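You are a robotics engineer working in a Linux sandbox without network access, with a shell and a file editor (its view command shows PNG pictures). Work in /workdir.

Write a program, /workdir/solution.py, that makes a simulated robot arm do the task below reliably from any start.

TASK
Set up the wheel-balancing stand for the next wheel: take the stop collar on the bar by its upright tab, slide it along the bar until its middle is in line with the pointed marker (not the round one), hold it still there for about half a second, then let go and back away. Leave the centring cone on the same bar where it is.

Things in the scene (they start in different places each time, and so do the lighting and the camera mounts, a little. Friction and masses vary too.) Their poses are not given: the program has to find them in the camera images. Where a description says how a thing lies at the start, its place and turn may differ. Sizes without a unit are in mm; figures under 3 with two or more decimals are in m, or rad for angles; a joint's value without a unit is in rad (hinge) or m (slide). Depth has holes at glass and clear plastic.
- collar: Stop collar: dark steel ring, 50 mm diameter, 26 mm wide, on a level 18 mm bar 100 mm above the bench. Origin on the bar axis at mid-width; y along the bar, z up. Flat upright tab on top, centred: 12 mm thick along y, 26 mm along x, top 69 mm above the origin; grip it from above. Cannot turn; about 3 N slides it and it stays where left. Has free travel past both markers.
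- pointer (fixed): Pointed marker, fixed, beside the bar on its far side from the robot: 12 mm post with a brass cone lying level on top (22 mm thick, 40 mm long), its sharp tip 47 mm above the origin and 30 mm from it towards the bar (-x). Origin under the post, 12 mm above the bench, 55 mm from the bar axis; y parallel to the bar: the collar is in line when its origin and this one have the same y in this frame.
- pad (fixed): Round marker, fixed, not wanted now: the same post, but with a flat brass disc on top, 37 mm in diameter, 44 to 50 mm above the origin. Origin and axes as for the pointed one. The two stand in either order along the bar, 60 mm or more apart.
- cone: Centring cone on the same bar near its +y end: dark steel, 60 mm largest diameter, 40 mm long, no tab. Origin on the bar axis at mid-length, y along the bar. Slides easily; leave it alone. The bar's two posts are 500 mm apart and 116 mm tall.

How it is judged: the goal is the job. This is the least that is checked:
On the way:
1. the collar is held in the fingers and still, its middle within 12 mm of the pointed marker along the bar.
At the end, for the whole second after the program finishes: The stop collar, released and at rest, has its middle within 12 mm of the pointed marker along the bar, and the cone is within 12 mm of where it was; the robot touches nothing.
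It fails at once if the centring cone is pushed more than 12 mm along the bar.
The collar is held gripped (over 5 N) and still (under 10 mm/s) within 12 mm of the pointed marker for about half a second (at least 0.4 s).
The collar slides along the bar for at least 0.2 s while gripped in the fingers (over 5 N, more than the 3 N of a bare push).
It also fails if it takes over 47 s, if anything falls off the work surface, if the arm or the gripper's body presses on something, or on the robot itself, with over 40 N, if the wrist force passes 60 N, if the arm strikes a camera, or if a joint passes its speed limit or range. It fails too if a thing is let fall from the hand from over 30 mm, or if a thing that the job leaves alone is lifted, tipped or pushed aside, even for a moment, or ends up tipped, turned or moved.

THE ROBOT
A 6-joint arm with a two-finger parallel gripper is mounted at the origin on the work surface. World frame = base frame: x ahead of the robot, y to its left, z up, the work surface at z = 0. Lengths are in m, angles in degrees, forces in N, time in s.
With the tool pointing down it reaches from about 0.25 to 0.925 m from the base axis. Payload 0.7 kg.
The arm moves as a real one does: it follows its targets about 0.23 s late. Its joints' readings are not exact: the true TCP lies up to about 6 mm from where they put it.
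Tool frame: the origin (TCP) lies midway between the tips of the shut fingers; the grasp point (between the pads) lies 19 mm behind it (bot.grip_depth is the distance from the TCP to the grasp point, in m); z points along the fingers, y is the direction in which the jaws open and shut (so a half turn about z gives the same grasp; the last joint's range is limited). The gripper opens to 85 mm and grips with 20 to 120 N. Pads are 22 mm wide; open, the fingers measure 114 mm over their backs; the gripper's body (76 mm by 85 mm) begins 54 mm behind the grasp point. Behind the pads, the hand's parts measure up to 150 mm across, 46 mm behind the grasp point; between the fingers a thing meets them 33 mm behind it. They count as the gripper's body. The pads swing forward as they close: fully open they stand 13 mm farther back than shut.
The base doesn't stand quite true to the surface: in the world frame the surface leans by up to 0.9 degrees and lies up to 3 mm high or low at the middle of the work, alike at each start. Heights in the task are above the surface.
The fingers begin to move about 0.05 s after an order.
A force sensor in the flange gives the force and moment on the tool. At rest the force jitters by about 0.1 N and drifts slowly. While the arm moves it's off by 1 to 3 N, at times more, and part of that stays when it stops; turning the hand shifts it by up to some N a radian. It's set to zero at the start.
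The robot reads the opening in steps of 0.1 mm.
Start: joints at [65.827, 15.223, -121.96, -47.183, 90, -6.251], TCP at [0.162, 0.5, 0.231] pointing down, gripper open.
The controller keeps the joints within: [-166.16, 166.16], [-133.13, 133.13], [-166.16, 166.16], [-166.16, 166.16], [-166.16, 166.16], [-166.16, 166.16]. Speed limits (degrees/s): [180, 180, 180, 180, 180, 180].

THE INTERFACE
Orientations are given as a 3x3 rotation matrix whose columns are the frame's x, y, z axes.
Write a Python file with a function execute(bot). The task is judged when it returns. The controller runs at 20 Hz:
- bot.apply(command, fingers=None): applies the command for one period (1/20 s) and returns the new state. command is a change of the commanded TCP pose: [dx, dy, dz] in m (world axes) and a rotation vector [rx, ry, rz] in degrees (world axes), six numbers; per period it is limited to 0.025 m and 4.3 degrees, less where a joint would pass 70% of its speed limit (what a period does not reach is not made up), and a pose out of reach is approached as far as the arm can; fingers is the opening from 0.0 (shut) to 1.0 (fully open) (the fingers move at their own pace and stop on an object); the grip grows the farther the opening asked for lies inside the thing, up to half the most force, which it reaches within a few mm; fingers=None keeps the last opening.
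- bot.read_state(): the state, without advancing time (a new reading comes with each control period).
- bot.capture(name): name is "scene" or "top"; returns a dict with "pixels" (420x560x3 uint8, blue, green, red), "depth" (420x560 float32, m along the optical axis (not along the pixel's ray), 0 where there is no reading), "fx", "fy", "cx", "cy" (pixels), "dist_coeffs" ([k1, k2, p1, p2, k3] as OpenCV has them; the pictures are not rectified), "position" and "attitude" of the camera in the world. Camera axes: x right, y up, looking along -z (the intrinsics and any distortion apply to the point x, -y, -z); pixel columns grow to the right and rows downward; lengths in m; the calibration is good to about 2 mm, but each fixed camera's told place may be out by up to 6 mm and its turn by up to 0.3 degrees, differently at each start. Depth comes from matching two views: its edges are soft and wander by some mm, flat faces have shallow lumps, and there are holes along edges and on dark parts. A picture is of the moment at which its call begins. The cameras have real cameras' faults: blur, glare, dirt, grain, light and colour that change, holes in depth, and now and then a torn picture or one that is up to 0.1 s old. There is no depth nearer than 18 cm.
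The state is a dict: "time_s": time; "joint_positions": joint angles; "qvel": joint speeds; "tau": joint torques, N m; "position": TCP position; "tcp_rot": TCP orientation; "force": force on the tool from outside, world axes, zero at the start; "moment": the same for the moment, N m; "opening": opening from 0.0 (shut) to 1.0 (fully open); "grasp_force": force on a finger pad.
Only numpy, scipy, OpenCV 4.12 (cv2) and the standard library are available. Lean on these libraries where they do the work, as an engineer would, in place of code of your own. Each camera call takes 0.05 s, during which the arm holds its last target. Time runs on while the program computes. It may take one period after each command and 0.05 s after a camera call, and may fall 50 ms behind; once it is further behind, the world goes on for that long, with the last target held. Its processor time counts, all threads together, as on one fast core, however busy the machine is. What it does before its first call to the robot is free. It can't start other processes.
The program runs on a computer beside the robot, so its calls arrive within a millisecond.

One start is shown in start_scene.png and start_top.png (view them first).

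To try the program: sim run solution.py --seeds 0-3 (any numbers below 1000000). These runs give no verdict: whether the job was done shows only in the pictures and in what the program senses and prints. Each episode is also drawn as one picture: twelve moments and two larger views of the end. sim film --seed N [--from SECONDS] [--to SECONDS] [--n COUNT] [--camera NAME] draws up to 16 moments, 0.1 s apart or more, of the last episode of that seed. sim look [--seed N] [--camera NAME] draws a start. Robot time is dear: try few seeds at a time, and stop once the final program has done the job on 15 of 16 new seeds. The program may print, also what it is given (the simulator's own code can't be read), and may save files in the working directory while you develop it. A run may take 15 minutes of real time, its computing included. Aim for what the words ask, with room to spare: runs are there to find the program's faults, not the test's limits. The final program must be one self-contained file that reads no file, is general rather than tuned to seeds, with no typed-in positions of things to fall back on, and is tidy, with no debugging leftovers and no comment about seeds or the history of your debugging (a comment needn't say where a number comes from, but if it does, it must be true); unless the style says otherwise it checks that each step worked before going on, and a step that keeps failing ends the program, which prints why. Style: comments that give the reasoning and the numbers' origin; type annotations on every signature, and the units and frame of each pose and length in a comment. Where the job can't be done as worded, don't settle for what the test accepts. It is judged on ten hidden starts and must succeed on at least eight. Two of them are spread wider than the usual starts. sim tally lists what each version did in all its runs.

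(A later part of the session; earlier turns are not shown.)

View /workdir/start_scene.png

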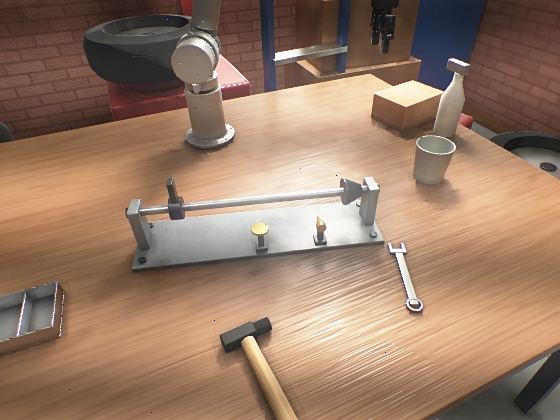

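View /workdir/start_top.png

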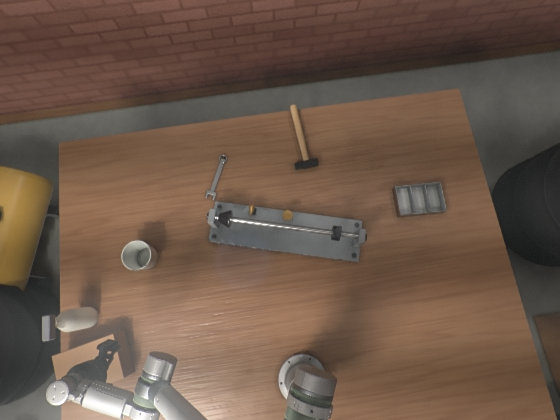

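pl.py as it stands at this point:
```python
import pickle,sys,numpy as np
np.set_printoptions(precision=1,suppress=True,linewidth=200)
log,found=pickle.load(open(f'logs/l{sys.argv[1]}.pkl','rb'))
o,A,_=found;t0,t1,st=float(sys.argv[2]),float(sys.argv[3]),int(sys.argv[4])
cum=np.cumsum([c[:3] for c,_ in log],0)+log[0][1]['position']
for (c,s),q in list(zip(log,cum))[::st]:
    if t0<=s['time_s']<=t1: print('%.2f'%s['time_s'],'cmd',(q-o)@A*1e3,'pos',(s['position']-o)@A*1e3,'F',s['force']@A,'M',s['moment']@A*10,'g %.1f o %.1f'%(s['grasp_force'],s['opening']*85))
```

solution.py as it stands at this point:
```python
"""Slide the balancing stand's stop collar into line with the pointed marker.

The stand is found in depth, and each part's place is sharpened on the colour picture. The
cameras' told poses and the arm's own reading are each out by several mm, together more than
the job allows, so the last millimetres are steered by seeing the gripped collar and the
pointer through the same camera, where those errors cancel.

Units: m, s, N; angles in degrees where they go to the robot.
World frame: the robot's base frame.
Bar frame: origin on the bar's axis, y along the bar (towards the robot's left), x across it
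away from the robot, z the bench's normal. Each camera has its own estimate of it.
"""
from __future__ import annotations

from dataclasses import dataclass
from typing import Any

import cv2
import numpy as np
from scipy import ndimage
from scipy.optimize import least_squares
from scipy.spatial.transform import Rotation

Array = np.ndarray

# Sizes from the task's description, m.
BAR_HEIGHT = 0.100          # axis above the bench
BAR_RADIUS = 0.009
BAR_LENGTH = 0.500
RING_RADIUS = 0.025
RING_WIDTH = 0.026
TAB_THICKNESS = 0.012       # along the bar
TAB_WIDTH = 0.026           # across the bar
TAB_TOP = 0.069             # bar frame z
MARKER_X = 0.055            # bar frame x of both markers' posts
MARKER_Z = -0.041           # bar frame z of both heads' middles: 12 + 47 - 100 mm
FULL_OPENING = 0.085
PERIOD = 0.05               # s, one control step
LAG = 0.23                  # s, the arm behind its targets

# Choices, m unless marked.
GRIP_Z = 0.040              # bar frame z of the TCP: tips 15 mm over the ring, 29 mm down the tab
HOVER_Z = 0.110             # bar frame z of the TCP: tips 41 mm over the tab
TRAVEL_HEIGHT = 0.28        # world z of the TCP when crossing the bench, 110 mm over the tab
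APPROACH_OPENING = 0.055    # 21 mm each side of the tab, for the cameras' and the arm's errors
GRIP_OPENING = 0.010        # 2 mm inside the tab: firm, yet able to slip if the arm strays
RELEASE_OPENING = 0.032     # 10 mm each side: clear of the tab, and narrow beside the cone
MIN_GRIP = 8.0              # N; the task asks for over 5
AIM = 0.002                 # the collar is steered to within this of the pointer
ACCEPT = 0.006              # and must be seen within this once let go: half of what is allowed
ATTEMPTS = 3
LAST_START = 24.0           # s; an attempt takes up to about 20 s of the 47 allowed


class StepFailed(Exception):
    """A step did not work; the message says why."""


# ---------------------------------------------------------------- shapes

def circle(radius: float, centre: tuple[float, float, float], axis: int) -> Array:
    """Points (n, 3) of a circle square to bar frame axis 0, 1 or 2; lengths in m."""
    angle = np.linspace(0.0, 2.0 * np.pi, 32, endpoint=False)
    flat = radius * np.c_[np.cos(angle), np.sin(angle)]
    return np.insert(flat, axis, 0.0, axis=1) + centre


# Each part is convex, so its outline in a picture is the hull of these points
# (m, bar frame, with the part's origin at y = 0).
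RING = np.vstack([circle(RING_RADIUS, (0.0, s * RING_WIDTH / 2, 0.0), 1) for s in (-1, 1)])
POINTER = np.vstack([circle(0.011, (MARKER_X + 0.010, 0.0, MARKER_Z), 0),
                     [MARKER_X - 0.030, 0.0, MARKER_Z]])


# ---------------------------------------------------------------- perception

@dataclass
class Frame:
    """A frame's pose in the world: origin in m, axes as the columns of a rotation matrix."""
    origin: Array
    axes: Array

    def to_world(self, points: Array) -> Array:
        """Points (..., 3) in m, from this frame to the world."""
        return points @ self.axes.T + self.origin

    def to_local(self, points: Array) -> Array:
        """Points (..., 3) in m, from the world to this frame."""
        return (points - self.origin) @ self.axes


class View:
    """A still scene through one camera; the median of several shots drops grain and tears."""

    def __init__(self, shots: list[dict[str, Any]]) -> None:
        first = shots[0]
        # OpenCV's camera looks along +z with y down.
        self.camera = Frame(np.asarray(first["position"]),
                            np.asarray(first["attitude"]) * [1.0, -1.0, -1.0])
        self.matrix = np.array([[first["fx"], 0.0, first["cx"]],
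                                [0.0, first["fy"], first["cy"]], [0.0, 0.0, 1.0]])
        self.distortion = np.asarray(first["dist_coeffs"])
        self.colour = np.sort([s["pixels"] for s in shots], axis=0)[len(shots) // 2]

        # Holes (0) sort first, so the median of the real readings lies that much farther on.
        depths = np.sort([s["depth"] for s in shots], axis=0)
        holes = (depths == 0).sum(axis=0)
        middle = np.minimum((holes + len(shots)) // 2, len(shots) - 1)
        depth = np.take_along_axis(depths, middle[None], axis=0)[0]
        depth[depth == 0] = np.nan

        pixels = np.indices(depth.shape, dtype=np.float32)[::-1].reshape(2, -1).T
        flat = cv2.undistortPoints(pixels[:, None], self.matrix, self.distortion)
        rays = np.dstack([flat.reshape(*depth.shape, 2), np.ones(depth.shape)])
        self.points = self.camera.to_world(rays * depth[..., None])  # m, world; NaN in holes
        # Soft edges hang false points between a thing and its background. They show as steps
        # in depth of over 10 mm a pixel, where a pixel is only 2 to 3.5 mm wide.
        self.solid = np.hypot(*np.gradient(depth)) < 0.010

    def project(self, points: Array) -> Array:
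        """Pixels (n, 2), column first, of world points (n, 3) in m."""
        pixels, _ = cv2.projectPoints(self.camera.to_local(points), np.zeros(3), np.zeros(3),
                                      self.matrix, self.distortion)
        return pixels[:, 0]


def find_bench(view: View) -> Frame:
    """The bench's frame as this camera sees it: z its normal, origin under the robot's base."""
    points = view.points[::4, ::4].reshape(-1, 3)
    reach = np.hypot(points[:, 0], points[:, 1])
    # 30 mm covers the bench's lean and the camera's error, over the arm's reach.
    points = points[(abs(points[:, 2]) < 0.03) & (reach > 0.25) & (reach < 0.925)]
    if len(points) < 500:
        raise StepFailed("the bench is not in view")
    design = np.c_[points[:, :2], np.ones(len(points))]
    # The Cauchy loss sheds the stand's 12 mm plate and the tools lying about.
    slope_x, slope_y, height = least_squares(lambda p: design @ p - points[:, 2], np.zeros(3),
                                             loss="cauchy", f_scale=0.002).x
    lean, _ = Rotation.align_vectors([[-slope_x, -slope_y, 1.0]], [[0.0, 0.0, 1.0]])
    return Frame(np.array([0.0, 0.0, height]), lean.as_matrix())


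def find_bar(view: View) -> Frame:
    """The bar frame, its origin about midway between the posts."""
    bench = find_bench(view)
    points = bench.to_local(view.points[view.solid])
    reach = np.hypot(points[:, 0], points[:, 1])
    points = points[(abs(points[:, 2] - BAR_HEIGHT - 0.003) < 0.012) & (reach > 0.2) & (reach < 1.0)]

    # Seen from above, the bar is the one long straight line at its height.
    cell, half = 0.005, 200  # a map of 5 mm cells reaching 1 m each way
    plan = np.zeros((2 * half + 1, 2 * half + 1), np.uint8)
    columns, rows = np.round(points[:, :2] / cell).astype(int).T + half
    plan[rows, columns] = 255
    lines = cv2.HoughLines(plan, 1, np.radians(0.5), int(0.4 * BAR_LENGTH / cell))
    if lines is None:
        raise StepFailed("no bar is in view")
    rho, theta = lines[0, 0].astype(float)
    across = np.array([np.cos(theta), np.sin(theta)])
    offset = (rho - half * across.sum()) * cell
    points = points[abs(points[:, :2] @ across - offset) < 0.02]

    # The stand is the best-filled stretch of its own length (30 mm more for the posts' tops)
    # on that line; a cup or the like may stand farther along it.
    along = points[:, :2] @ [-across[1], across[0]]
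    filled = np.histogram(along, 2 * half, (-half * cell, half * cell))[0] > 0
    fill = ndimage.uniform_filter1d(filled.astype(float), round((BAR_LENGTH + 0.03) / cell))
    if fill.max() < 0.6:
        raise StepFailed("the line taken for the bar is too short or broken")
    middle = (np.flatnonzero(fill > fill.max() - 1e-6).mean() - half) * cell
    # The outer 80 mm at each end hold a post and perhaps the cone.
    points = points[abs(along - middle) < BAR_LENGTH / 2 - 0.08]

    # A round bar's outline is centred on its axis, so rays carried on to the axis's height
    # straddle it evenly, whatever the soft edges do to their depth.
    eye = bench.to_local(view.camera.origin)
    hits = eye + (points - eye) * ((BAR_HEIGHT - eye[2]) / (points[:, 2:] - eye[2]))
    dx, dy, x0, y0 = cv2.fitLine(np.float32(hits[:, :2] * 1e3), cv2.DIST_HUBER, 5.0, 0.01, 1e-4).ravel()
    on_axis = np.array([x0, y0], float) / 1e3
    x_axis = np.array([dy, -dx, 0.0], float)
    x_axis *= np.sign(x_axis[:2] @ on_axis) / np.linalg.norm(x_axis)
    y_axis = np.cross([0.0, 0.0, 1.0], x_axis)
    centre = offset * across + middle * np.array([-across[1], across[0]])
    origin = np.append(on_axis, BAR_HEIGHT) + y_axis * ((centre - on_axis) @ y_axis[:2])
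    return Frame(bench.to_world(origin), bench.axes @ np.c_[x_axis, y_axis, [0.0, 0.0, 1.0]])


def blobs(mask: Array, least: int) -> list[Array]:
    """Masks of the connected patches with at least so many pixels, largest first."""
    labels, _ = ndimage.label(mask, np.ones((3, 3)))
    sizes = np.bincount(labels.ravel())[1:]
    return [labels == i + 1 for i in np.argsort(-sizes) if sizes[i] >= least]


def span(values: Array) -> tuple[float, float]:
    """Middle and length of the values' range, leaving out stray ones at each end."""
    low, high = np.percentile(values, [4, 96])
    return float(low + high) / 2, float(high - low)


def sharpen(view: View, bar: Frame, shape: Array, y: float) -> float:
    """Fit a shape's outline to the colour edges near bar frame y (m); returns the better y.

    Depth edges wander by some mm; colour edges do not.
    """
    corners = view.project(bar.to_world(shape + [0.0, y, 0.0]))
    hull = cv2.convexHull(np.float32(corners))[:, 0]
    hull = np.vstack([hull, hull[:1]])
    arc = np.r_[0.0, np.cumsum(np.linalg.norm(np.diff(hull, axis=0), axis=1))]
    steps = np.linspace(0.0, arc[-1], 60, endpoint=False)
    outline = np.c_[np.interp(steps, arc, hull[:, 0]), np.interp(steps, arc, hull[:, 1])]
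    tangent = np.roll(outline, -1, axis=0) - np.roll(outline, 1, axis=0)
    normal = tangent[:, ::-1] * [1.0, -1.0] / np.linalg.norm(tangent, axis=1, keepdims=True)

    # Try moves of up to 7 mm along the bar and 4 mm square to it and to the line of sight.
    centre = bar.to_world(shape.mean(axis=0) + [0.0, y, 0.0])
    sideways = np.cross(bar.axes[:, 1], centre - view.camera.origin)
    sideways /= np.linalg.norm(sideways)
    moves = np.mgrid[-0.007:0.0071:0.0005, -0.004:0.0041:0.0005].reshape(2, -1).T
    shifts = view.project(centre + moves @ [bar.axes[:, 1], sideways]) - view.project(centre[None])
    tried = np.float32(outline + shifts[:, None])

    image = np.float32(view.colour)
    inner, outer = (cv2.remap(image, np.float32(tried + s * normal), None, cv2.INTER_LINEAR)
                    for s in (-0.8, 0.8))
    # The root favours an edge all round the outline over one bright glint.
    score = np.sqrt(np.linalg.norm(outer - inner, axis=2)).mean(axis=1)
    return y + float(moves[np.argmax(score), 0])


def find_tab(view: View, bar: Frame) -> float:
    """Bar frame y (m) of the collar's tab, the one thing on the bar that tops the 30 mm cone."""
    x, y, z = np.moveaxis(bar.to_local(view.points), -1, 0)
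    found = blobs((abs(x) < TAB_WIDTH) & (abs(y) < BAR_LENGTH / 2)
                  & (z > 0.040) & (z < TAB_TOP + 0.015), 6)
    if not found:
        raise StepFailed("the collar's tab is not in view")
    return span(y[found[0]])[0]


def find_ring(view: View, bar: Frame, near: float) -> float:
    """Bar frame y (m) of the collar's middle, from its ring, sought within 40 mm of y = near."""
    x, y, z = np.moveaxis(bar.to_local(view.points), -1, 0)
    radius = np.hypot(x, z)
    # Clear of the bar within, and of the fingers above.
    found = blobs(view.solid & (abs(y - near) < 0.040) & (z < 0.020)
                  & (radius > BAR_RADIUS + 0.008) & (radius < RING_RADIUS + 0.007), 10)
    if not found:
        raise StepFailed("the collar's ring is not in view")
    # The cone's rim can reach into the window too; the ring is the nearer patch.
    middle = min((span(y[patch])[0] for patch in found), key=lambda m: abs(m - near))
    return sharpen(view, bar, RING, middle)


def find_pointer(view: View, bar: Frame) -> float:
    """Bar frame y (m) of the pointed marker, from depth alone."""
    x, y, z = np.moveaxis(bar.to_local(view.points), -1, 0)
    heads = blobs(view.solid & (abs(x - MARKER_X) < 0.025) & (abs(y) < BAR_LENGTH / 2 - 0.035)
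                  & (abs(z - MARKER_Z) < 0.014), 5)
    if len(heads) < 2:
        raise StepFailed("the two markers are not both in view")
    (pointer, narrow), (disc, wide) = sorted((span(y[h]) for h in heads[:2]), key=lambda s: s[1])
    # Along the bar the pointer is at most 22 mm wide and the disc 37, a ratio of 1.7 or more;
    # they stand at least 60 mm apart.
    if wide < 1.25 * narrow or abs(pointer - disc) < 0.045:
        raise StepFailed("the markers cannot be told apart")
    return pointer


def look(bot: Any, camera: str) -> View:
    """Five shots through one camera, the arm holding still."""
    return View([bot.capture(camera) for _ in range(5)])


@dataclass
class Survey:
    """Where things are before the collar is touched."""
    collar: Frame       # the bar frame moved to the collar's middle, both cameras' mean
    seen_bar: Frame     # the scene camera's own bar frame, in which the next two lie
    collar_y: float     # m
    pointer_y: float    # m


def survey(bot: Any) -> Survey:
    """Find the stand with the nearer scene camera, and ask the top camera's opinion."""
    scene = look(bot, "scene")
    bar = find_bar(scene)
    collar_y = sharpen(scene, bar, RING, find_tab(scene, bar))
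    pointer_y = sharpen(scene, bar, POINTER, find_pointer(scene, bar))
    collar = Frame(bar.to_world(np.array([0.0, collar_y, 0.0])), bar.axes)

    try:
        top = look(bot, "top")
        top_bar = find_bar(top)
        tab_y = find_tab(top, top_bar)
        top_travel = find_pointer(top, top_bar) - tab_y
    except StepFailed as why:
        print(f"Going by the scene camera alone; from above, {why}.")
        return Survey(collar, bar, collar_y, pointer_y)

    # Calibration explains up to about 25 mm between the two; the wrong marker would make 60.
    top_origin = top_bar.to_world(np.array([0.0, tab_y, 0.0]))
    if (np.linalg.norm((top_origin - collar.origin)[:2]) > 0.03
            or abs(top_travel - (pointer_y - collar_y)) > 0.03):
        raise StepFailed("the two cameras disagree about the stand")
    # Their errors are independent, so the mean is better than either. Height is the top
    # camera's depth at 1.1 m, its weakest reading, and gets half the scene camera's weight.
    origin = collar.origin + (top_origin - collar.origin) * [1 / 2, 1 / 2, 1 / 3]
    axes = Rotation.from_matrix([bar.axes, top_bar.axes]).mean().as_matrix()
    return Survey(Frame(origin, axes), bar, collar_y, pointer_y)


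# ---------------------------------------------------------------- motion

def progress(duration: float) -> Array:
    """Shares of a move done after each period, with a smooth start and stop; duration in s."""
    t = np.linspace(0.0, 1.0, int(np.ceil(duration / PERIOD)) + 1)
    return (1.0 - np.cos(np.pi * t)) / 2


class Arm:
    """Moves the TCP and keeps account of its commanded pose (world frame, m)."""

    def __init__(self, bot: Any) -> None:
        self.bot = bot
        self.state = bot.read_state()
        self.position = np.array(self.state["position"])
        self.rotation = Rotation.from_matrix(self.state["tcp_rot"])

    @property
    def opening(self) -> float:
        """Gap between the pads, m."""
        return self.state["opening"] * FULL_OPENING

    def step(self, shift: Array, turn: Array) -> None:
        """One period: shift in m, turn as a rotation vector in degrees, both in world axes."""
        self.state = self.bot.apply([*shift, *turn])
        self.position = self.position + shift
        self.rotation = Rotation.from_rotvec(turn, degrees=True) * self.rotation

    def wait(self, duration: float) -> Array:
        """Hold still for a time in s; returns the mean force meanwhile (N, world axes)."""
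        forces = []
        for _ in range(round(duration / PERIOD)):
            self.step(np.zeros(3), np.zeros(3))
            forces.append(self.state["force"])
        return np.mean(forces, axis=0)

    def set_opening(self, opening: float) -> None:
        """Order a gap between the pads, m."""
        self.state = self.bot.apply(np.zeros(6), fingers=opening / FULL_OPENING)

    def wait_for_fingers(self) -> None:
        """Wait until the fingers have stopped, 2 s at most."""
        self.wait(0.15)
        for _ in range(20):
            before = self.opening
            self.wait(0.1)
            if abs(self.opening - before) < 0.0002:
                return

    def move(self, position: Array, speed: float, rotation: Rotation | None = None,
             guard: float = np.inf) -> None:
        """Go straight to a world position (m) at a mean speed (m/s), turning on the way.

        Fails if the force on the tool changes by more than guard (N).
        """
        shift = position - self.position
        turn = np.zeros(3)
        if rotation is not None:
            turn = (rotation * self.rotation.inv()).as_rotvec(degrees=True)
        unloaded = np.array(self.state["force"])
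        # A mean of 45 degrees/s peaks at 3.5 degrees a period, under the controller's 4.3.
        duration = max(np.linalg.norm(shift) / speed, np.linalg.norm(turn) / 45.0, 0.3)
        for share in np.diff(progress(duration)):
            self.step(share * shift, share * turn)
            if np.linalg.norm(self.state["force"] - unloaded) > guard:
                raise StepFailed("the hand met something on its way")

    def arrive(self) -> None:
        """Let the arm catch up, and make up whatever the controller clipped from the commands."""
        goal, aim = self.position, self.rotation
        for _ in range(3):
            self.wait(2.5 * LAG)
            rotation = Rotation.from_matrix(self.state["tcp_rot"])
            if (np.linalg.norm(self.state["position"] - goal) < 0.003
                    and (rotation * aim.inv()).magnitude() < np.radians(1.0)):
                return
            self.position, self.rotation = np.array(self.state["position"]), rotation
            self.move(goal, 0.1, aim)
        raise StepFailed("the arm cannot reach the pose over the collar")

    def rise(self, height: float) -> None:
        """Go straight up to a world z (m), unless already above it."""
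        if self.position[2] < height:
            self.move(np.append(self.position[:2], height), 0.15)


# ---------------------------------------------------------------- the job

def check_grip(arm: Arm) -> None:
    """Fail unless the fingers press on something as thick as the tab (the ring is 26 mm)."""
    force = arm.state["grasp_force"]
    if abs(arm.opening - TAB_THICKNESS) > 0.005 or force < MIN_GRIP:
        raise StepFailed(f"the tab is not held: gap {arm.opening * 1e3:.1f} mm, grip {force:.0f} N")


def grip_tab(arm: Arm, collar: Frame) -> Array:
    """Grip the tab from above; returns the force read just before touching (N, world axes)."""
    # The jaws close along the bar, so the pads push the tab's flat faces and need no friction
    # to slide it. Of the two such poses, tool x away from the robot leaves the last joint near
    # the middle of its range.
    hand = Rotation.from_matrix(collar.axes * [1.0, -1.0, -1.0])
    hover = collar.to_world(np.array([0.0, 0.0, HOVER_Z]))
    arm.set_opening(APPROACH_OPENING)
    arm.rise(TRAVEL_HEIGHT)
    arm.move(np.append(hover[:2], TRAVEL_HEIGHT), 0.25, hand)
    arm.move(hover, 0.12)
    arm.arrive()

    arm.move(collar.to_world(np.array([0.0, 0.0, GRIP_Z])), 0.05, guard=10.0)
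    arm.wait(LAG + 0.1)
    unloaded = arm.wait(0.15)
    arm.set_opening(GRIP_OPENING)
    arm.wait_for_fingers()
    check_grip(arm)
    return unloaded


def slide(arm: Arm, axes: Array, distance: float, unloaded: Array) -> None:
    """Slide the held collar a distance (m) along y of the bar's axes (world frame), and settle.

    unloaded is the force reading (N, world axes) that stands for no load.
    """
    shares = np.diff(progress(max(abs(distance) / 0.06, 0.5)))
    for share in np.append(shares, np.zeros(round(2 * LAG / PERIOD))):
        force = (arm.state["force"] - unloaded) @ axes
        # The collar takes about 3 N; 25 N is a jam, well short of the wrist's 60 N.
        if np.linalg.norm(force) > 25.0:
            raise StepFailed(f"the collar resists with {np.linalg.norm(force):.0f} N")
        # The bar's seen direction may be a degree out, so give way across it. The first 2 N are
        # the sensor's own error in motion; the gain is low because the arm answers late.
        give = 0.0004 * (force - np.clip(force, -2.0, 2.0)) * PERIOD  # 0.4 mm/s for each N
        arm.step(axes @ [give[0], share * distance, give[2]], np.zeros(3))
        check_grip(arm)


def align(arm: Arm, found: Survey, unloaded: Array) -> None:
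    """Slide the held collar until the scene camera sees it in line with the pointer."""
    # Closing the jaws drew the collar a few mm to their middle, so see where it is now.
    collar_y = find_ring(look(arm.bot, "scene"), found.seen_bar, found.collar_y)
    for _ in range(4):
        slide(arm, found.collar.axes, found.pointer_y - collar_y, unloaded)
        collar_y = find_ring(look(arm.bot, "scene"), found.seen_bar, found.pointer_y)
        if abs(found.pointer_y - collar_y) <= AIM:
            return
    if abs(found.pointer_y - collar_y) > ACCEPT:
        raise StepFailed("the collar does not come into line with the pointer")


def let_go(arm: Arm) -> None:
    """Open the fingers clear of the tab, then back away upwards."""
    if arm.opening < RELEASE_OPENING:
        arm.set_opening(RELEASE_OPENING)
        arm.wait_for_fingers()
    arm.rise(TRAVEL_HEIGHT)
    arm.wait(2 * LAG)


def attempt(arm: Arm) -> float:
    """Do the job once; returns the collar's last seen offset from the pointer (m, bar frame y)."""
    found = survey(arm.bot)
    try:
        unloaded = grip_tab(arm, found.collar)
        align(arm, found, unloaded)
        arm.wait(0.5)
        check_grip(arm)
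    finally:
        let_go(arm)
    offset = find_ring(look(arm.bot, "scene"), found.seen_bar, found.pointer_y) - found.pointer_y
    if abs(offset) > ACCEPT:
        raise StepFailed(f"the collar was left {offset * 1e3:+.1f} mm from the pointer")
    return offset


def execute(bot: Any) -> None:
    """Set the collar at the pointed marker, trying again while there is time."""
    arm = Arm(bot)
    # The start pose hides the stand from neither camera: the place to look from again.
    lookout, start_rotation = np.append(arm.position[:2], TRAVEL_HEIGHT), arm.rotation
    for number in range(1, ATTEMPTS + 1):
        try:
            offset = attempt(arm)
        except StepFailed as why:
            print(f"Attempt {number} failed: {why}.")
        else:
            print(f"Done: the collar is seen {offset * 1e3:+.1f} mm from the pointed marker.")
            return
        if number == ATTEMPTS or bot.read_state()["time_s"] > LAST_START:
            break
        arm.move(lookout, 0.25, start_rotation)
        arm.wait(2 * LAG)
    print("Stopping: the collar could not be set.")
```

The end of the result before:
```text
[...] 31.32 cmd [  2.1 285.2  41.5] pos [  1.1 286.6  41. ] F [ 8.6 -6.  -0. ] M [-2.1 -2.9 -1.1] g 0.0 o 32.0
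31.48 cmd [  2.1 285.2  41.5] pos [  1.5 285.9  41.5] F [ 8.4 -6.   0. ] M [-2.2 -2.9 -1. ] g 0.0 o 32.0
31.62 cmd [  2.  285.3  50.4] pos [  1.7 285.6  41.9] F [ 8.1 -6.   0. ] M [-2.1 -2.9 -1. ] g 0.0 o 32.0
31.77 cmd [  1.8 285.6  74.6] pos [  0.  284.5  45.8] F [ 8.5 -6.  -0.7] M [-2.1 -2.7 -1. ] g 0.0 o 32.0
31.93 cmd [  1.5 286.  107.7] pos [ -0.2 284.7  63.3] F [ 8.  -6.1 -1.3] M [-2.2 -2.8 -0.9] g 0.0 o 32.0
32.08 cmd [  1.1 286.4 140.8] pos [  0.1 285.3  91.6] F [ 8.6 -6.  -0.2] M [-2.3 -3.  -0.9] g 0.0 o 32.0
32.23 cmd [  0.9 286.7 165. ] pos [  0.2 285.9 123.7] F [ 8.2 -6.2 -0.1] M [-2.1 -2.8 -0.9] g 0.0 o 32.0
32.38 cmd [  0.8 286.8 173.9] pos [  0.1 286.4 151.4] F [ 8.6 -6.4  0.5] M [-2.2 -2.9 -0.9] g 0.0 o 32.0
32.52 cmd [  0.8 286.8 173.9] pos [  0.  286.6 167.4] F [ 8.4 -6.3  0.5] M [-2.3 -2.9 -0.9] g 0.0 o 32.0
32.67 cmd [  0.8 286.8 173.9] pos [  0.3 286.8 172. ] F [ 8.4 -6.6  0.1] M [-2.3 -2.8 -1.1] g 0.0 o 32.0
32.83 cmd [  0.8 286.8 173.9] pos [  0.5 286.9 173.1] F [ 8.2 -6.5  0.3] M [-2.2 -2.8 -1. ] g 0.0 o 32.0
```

```bash
cd /workdir; python3 - <<'E'
s=open('solution.py').read()
a=s.index("def slide(");b=s.index("def let_go")
s=s[:a]+'''def slide(arm: Arm, axes: Array, distance: float, unloaded: Array) -> None:
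    """Slide the held collar a distance (m) along y of the bar's axes (world frame), and settle.

    unloaded is the force reading (N, world axes) that stands for no load.
    """
    # Joint friction leaves the arm a little off its command; count from where it really is.
    distance += (arm.bot.read_state()["position"] - arm.position) @ axes[:, 1]
    shares = np.diff(progress(max(abs(distance) / 0.06, 0.8)))
    for share in np.append(shares, np.zeros(round(2.5 * LAG / PERIOD))):
        force = (arm.state["force"] - unloaded) @ axes
        # The collar takes about 3 N, so 20 N along the bar is a jam. Across it, the joints do
        # not all break free at once, which was measured to give up to 20 N for a moment.
        if abs(force[1]) > 20.0 or np.linalg.norm(force) > 35.0:
            raise StepFailed(f"the collar resists with {np.linalg.norm(force):.0f} N")
        # The bar's seen direction may be a degree out, so give way across it. The first 2 N are
        # the sensor's own error in motion; the gain is low because the arm answers late.
        give = 0.0004 * (force - np.clip(force, -2.0, 2.0)) * PERIOD  # 0.4 mm/s for each N
        arm.step(axes @ [give[0], share * distance, give[2]], np.zeros(3))
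        check_grip(arm)


def align(arm: Arm, found: Survey, unloaded: Array) -> None:
    """Slide the held collar until the scene camera sees it in line with the pointer.

    The joints were measured to stick for up to 6 mm on reversing, so small corrections fail.
    Instead the collar stops a run-up short, is looked at, and goes on the same way.
    """
    def collar_y(near: float) -> float:
        """The collar's y (m, scene camera's bar frame), expected at about y = near."""
        return find_ring(look(arm.bot, "scene"), found.seen_bar, near)

    short = found.pointer_y - np.copysign(RUN_UP, found.pointer_y - found.collar_y)
    y = collar_y(found.collar_y)  # closing the jaws drew it a few mm to their middle
    allowance = 0.0               # m, how far a first run-up overshot
    for _ in range(2):
        for goal in (short, found.pointer_y - allowance):
            slide(arm, found.collar.axes, goal - y, unloaded)
            y = collar_y(goal)
        allowance = y - found.pointer_y
        if abs(allowance) <= AIM:
            return
    if abs(y - found.pointer_y) > ACCEPT:
        raise StepFailed("the collar does not come into line with the pointer")


'''+s[b:]
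s=s.replace("GRIP_OPENING = 0.010        # 2 mm inside the tab: firm, yet able to slip if the arm strays","GRIP_OPENING = 0.0113       # just inside the tab: a light grip, which slips if the arm strays")
s=s.replace("AIM = 0.002                 # the collar","RUN_UP = 0.018              # length of the last stretch, three times the joints' sticking\nAIM = 0.004                 # the collar")
open('solution.py','w').write(s)
w=open('wrap.txt').read()
w=w.replace("pickle.dump((b.log,b.caps,b.found)","pickle.dump((b.log,b.found)").replace("s.caps.append((n,s.b.read_state()['time_s'],c));","")
w=w.replace("r=_fr(v,b,n);","r=_fr(v,b,n);_crop(v,b,r);").replace("_fr=find_ring","""_T=[]
def _crop(v,b,y):
    px=v.project(b.to_world(RING+[0,y,0]));c=np.maximum(px.mean(0).astype(int)-[40,45],0)
    im=cv2.resize(v.colour[c[1]:c[1]+100,c[0]:c[0]+80],None,fx=3,fy=3,interpolation=cv2.INTER_CUBIC)
    cv2.polylines(im,[cv2.convexHull(np.int32((px-c+.5)*3))],True,(0,255,0))
    q=v.project(b.to_world(POINTER+[0,y,0]));cv2.polylines(im,[cv2.convexHull(np.int32((q-c+.5)*3))],True,(255,255,0));_T.append(im)
_fr=find_ring""").replace("print('log',k)","""print('log',k)
        if _T: cv2.imwrite(f'pics/c{k}.png',np.hstack(_T))
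        G=[s for c,s in b.log if s['grasp_force']>5]
        if G: print('  grip min/med %.1f %.1f gap %.1f'%(min(s['grasp_force'] for s in G[3:]),np.median([s['grasp_force'] for s in G]),85*np.median([s['opening'] for s in G])))""")
open('wrap.txt','w').write(w)
E
cat solution.py wrap.txt > dev.py; sim run dev.py --seeds 0-0; python3 pl.py 1 7 18 3
```

View /workdir/pics/c1.png

```text
seed 0: ran (18.84 s, 0.29 s of it while the program computed)
  peaks (forces smoothed over 0.04 s; joint_speed as a share of its limit): {'wrist_N': 10.39, 'joint_speed': 0.31}
  printed:
      collar [ 514. -106.  103.] yaw -19.2 travel 292
      ring off -1.9
      ring off 2.0
      ring off 0.8
      ring off 1.0
    Done: the collar is seen +1.0 mm from the pointed marker.
    log 1
      grip min/med 16.9 18.1 gap 11.7
seed 0 drawn, picture: /workdir/pics/film_12_0.png
1 run
7.06 cmd [-0. -0. 40.] pos [ 0.2 -0.5 40.7] F [ 8.  -6.1  0.1] M [-2.2 -2.6 -0.8] g 0.0 o 55.0
7.21 cmd [-0. -0. 40.] pos [ 0.2 -0.5 40.6] F [ 7.9 -6.1  0.1] M [-1.9 -2.7 -0.9] g 0.0 o 41.9
7.36 cmd [-0. -0. 40.] pos [ 0.1  0.  40.5] F [ 8.3 -6.3 -0. ] M [-2.1 -2.8 -1. ] g 0.0 o 19.4
7.51 cmd [-0. -0. 40.] pos [ 0.1  0.6 40.6] F [ 6.6 -6.3  3. ] M [-2.8  0.5  1.4] g 17.5 o 11.7
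7.91 cmd [-0.   0.3 40. ] pos [ 0.1  0.6 40.6] F [ 6.9 -4.1  2.8] M [1.6 0.  1.7] g 17.5 o 11.7
8.06 cmd [-0.   2.  40.1] pos [ 0.1  0.6 40.7] F [ 8.2 -5.4  2.2] M [-0.9 -2.2  1.3] g 17.3 o 11.7
8.21 cmd [-0.   5.  40.1] pos [ 0.1  0.8 40.7] F [10.6 -9.4  1.4] M [-7.7 -7.2  1.5] g 17.7 o 11.7
8.36 cmd [ 0.2  9.4 40.1] pos [-0.   3.  40.7] F [ 16.2 -10.3   1.4] M [ -7.7 -17.1   1.6] g 17.9 o 11.7
8.51 cmd [ 0.6 15.2 40.1] pos [-0.   6.7 40.6] F [17.  -9.3  1.2] M [ -8.  -18.6   1.7] g 17.9 o 11.7
8.66 cmd [ 1.  22.2 40.1] pos [ 0.1 11.7 40.6] F [ 13.1 -10.5   2.7] M [ -8.3 -11.3   1.7] g 18.2 o 11.7
8.81 cmd [ 1.1 30.3 40.2] pos [ 0.1 18.2 40.6] F [ 9.6 -9.8  6.3] M [-8.3 -4.7  1.7] g 18.5 o 11.7
8.96 cmd [ 1.1 39.6 40.4] pos [ 0.1 25.9 40.6] F [  9.  -10.6   6.1] M [-8.3 -3.9  1.7] g 18.4 o 11.7
9.11 cmd [ 1.1 49.9 40.6] pos [ 0.1 34.6 40.6] F [  9.6 -10.4   4.4] M [-8.4 -6.   1.7] g 18.3 o 11.7
9.26 cmd [ 1.1 61.2 40.8] pos [ 0.2 44.7 40.6] F [  7.6 -10.1   5.3] M [-8.5 -2.1  1.6] g 18.2 o 11.7
9.41 cmd [ 1.1 73.2 40.9] pos [ 0.2 55.9 40.5] F [  6.1 -10.3   4.4] M [-8.8 -0.2  1.5] g 17.9 o 11.7
9.56 cmd [ 1.1 85.8 41. ] pos [ 0.2 67.8 40.5] F [  6.2 -10.    2.3] M [-8.9  0.4  1.4] g 17.6 o 11.7
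9.71 cmd [ 1.1 99.  41. ] pos [ 0.2 80.1 40.5] F [  5.8 -10.2   0. ] M [-8.9  0.5  1.6] g 17.4 o 11.7
9.86 cmd [  1.1 112.6  41. ] pos [ 0.2 93.1 40.5] F [  5.2 -10.2  -1.4] M [-9.   0.9  1.6] g 17.2 o 11.7
10.01 cmd [  1.1 126.5  41. ] pos [  0.3 106.5  40.5] F [ 5.  -9.9 -4.1] M [-9.2  1.1  1.5] g 17.1 o 11.7
10.16 cmd [  1.  140.5  40.8] pos [  0.3 120.2  40.5] F [ 5.5 -9.6 -5.6] M [-9.1  0.8  1.4] g 16.9 o 11.7
10.31 cmd [  1.  154.5  40.6] pos [  0.3 134.1  40.4] F [  5.5 -10.5  -6.4] M [-9.2  1.7  1.5] g 16.9 o 11.7
10.46 cmd [  0.9 168.3  40.3] pos [  0.3 148.1  40.4] F [ 4.6 -9.7 -7.1] M [-9.4  3.5  1.4] g 16.9 o 11.7
10.61 cmd [  0.8 181.7  40. ] pos [  0.4 162.   40.3] F [  4.4 -10.4  -5.5] M [-9.5  4.4  1.4] g 17.0 o 11.7
10.76 cmd [  0.7 194.8  39.8] pos [  0.4 175.8  40.3] F [  3.4 -10.6  -4.1] M [-9.6  5.1  1.2] g 17.2 o 11.7
10.91 cmd [  0.6 207.2  39.7] pos [  0.4 189.1  40.2] F [ 4.9 -9.9 -4.5] M [-9.9  4.5  1.4] g 17.2 o 11.7
11.06 cmd [  0.5 219.   39.5] pos [  0.5 201.8  40.2] F [  5. -10.  -4.] M [-10.    3.7   1.3] g 17.3 o 11.7
11.21 cmd [  0.4 229.9  39.4] pos [  0.5 213.9  40.2] F [ 4.1 -9.6 -4.1] M [-10.1   4.3   1.3] g 17.4 o 11.7
11.36 cmd [  0.3 239.9  39.3] pos [  0.5 225.2  40.1] F [  4.3 -10.1  -3.2] M [-10.3   4.2   1.4] g 17.5 o 11.7
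11.51 cmd [  0.3 248.8  39.2] pos [  0.5 235.6  40.1] F [ 4.6 -9.8 -3.1] M [-10.1   4.1   1.2] g 17.7 o 11.7
11.66 cmd [  0.2 256.6  39.2] pos [  0.6 244.9  40. ] F [  4.9 -10.1  -1.5] M [-10.1   3.9   1.2] g 17.9 o 11.7
11.81 cmd [  0.1 263.2  39.2] pos [  0.6 253.2  40. ] F [ 5.4 -9.9 -1.9] M [-10.1   2.7   1.4] g 17.9 o 11.7
11.96 cmd [  0.1 268.5  39.2] pos [  0.6 260.3  40. ] F [ 6.8 -9.6 -2. ] M [-10.    1.2   1.3] g 18.0 o 11.7
12.11 cmd [  0.1 272.5  39.1] pos [  0.6 266.2  40. ] F [ 7.2 -9.7 -1.5] M [-10.1  -0.2   1.5] g 18.1 o 11.7
12.26 cmd [  0.1 275.1  39.1] pos [  0.6 270.7  40. ] F [ 7.3 -9.2 -1.7] M [-10.1  -1.4   1.4] g 18.1 o 11.7
12.41 cmd [  0.1 276.3  39.1] pos [  0.6 273.9  40. ] F [ 7.8 -9.6 -1.8] M [-10.2  -2.8   1.4] g 18.1 o 11.7
12.56 cmd [  0.1 276.3  39.1] pos [  0.5 275.8  40. ] F [ 9.2 -9.3 -1.7] M [-9.7 -4.1  1.4] g 18.1 o 11.7
12.71 cmd [  0.1 276.3  39.1] pos [  0.5 276.4  39.9] F [10.  -9.4 -1.6] M [-9.7 -5.4  1.5] g 18.1 o 11.7
12.86 cmd [  0.1 276.3  39.1] pos [  0.5 276.5  39.9] F [10.5 -9.4 -1.6] M [-9.5 -6.4  1.5] g 18.2 o 11.7
13.01 cmd [  0.1 276.3  39.1] pos [  0.5 276.6  39.9] F [11.3 -9.4 -1.2] M [-9.7 -7.6  1.4] g 18.2 o 11.7
13.41 cmd [  0.2 277.   39.1] pos [  0.5 276.7  39.9] F [11.7 -9.7 -0.6] M [-9.7 -8.8  1.4] g 18.2 o 11.7
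13.56 cmd [  0.3 280.   39.1] pos [  0.5 277.1  39.9] F [11.5 -9.7  0. ] M [-9.6 -8.6  1.5] g 18.3 o 11.7
13.71 cmd [  0.4 284.5  39.1] pos [  0.5 279.2  39.9] F [ 11.2 -10.    0.5] M [-10.   -7.9   1.4] g 18.4 o 11.7
13.86 cmd [  0.5 289.   39.1] pos [  0.5 283.   39.9] F [10.3 -9.9  1.6] M [-9.9 -6.9  1.4] g 18.3 o 11.7
14.01 cmd [  0.5 292.   39.1] pos [  0.5 287.4  39.9] F [10.2 -9.6  2.1] M [-10.   -6.6   1.5] g 18.4 o 11.7
14.16 cmd [  0.5 292.7  39.1] pos [  0.5 290.9  39.9] F [10.1 -9.4  2.5] M [-9.9 -6.4  1.4] g 18.4 o 11.7
14.31 cmd [  0.5 292.7  39.2] pos [  0.6 292.6  39.9] F [ 9.9 -9.6  3. ] M [-9.8 -6.   1.5] g 18.5 o 11.7
14.46 cmd [  0.5 292.7  39.2] pos [  0.6 292.9  39.9] F [ 9.8 -9.9  3.2] M [-10.1  -5.5   1.6] g 18.6 o 11.7
14.61 cmd [  0.5 292.7  39.3] pos [  0.6 293.   39.9] F [ 9.7 -9.9  3.4] M [-9.6 -5.6  1.5] g 18.7 o 11.7
15.01 cmd [  0.5 292.7  39.3] pos [  0.6 293.   39.9] F [ 9.6 -9.8  3.5] M [-9.7 -5.9  1.5] g 18.7 o 11.7
15.16 cmd [  0.5 292.7  39.3] pos [  0.6 293.   39.8] F [ 9.8 -9.7  3.4] M [-9.5 -6.1  1.5] g 18.7 o 11.7
15.31 cmd [  0.5 292.7  39.3] pos [  0.6 293.   39.8] F [ 9.8 -9.7  3.5] M [-9.6 -6.2  1.5] g 18.7 o 11.7
15.46 cmd [  0.5 292.7  39.3] pos [  0.6 293.   39.8] F [10.  -9.6  3.7] M [-9.5 -6.2  1.6] g 18.7 o 11.7
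15.61 cmd [  0.5 292.7  39.3] pos [ -0.3 293.6  39.2] F [ 8.6 -6.7 -0. ] M [-2.2 -2.9 -1.1] g 0.0 o 25.0
15.76 cmd [  0.5 292.7  39.3] pos [ -0.5 293.8  39.1] F [ 9.1 -6.3  0.1] M [-2.2 -3.2 -1.1] g 0.0 o 32.0
15.91 cmd [  0.5 292.7  40.4] pos [ -0.4 293.7  39.1] F [ 8.6 -6.1 -0.1] M [-2.2 -2.9 -1. ] g 0.0 o 32.0
16.06 cmd [  0.3 292.9  55.1] pos [ -0.8 293.3  38.7] F [ 8.7 -6.4 -0.1] M [-2.4 -2.7 -0.9] g 0.0 o 32.0
16.21 cmd [  0.1 293.2  83.5] pos [ -1.5 293.   45. ] F [ 8.4 -6.8 -1.5] M [-2.  -2.7 -1. ] g 0.0 o 32.0
16.36 cmd [ -0.3 293.6 118.2] pos [ -0.8 293.8  68.9] F [ 9.  -6.7 -1. ] M [-2.4 -2.8 -1. ] g 0.0 o 32.0
16.51 cmd [ -0.6 294.  149.7] pos [ -0.5 294.5  99.9] F [ 8.5 -5.7 -0.2] M [-2.2 -2.9 -1. ] g 0.0 o 32.0
16.66 cmd [ -0.8 294.2 169.7] pos [ -0.4 295.1 132. ] F [ 8.1 -6.4  0.2] M [-2.2 -2.7 -1. ] g 0.0 o 32.0
16.81 cmd [ -0.8 294.3 173.7] pos [ -0.6 295.4 156.9] F [ 8.4 -6.   0.5] M [-2.1 -2.9 -1. ] g 0.0 o 32.0
16.96 cmd [ -0.8 294.3 173.7] pos [ -1.  295.4 168.7] F [ 8.2 -6.9 -0.2] M [-2.5 -2.8 -1.2] g 0.0 o 32.0
17.11 cmd [ -0.8 294.3 173.7] pos [ -1.3 295.2 172. ] F [ 8.3 -6.1  0.4] M [-2.1 -2.7 -1. ] g 0.0 o 32.0
```

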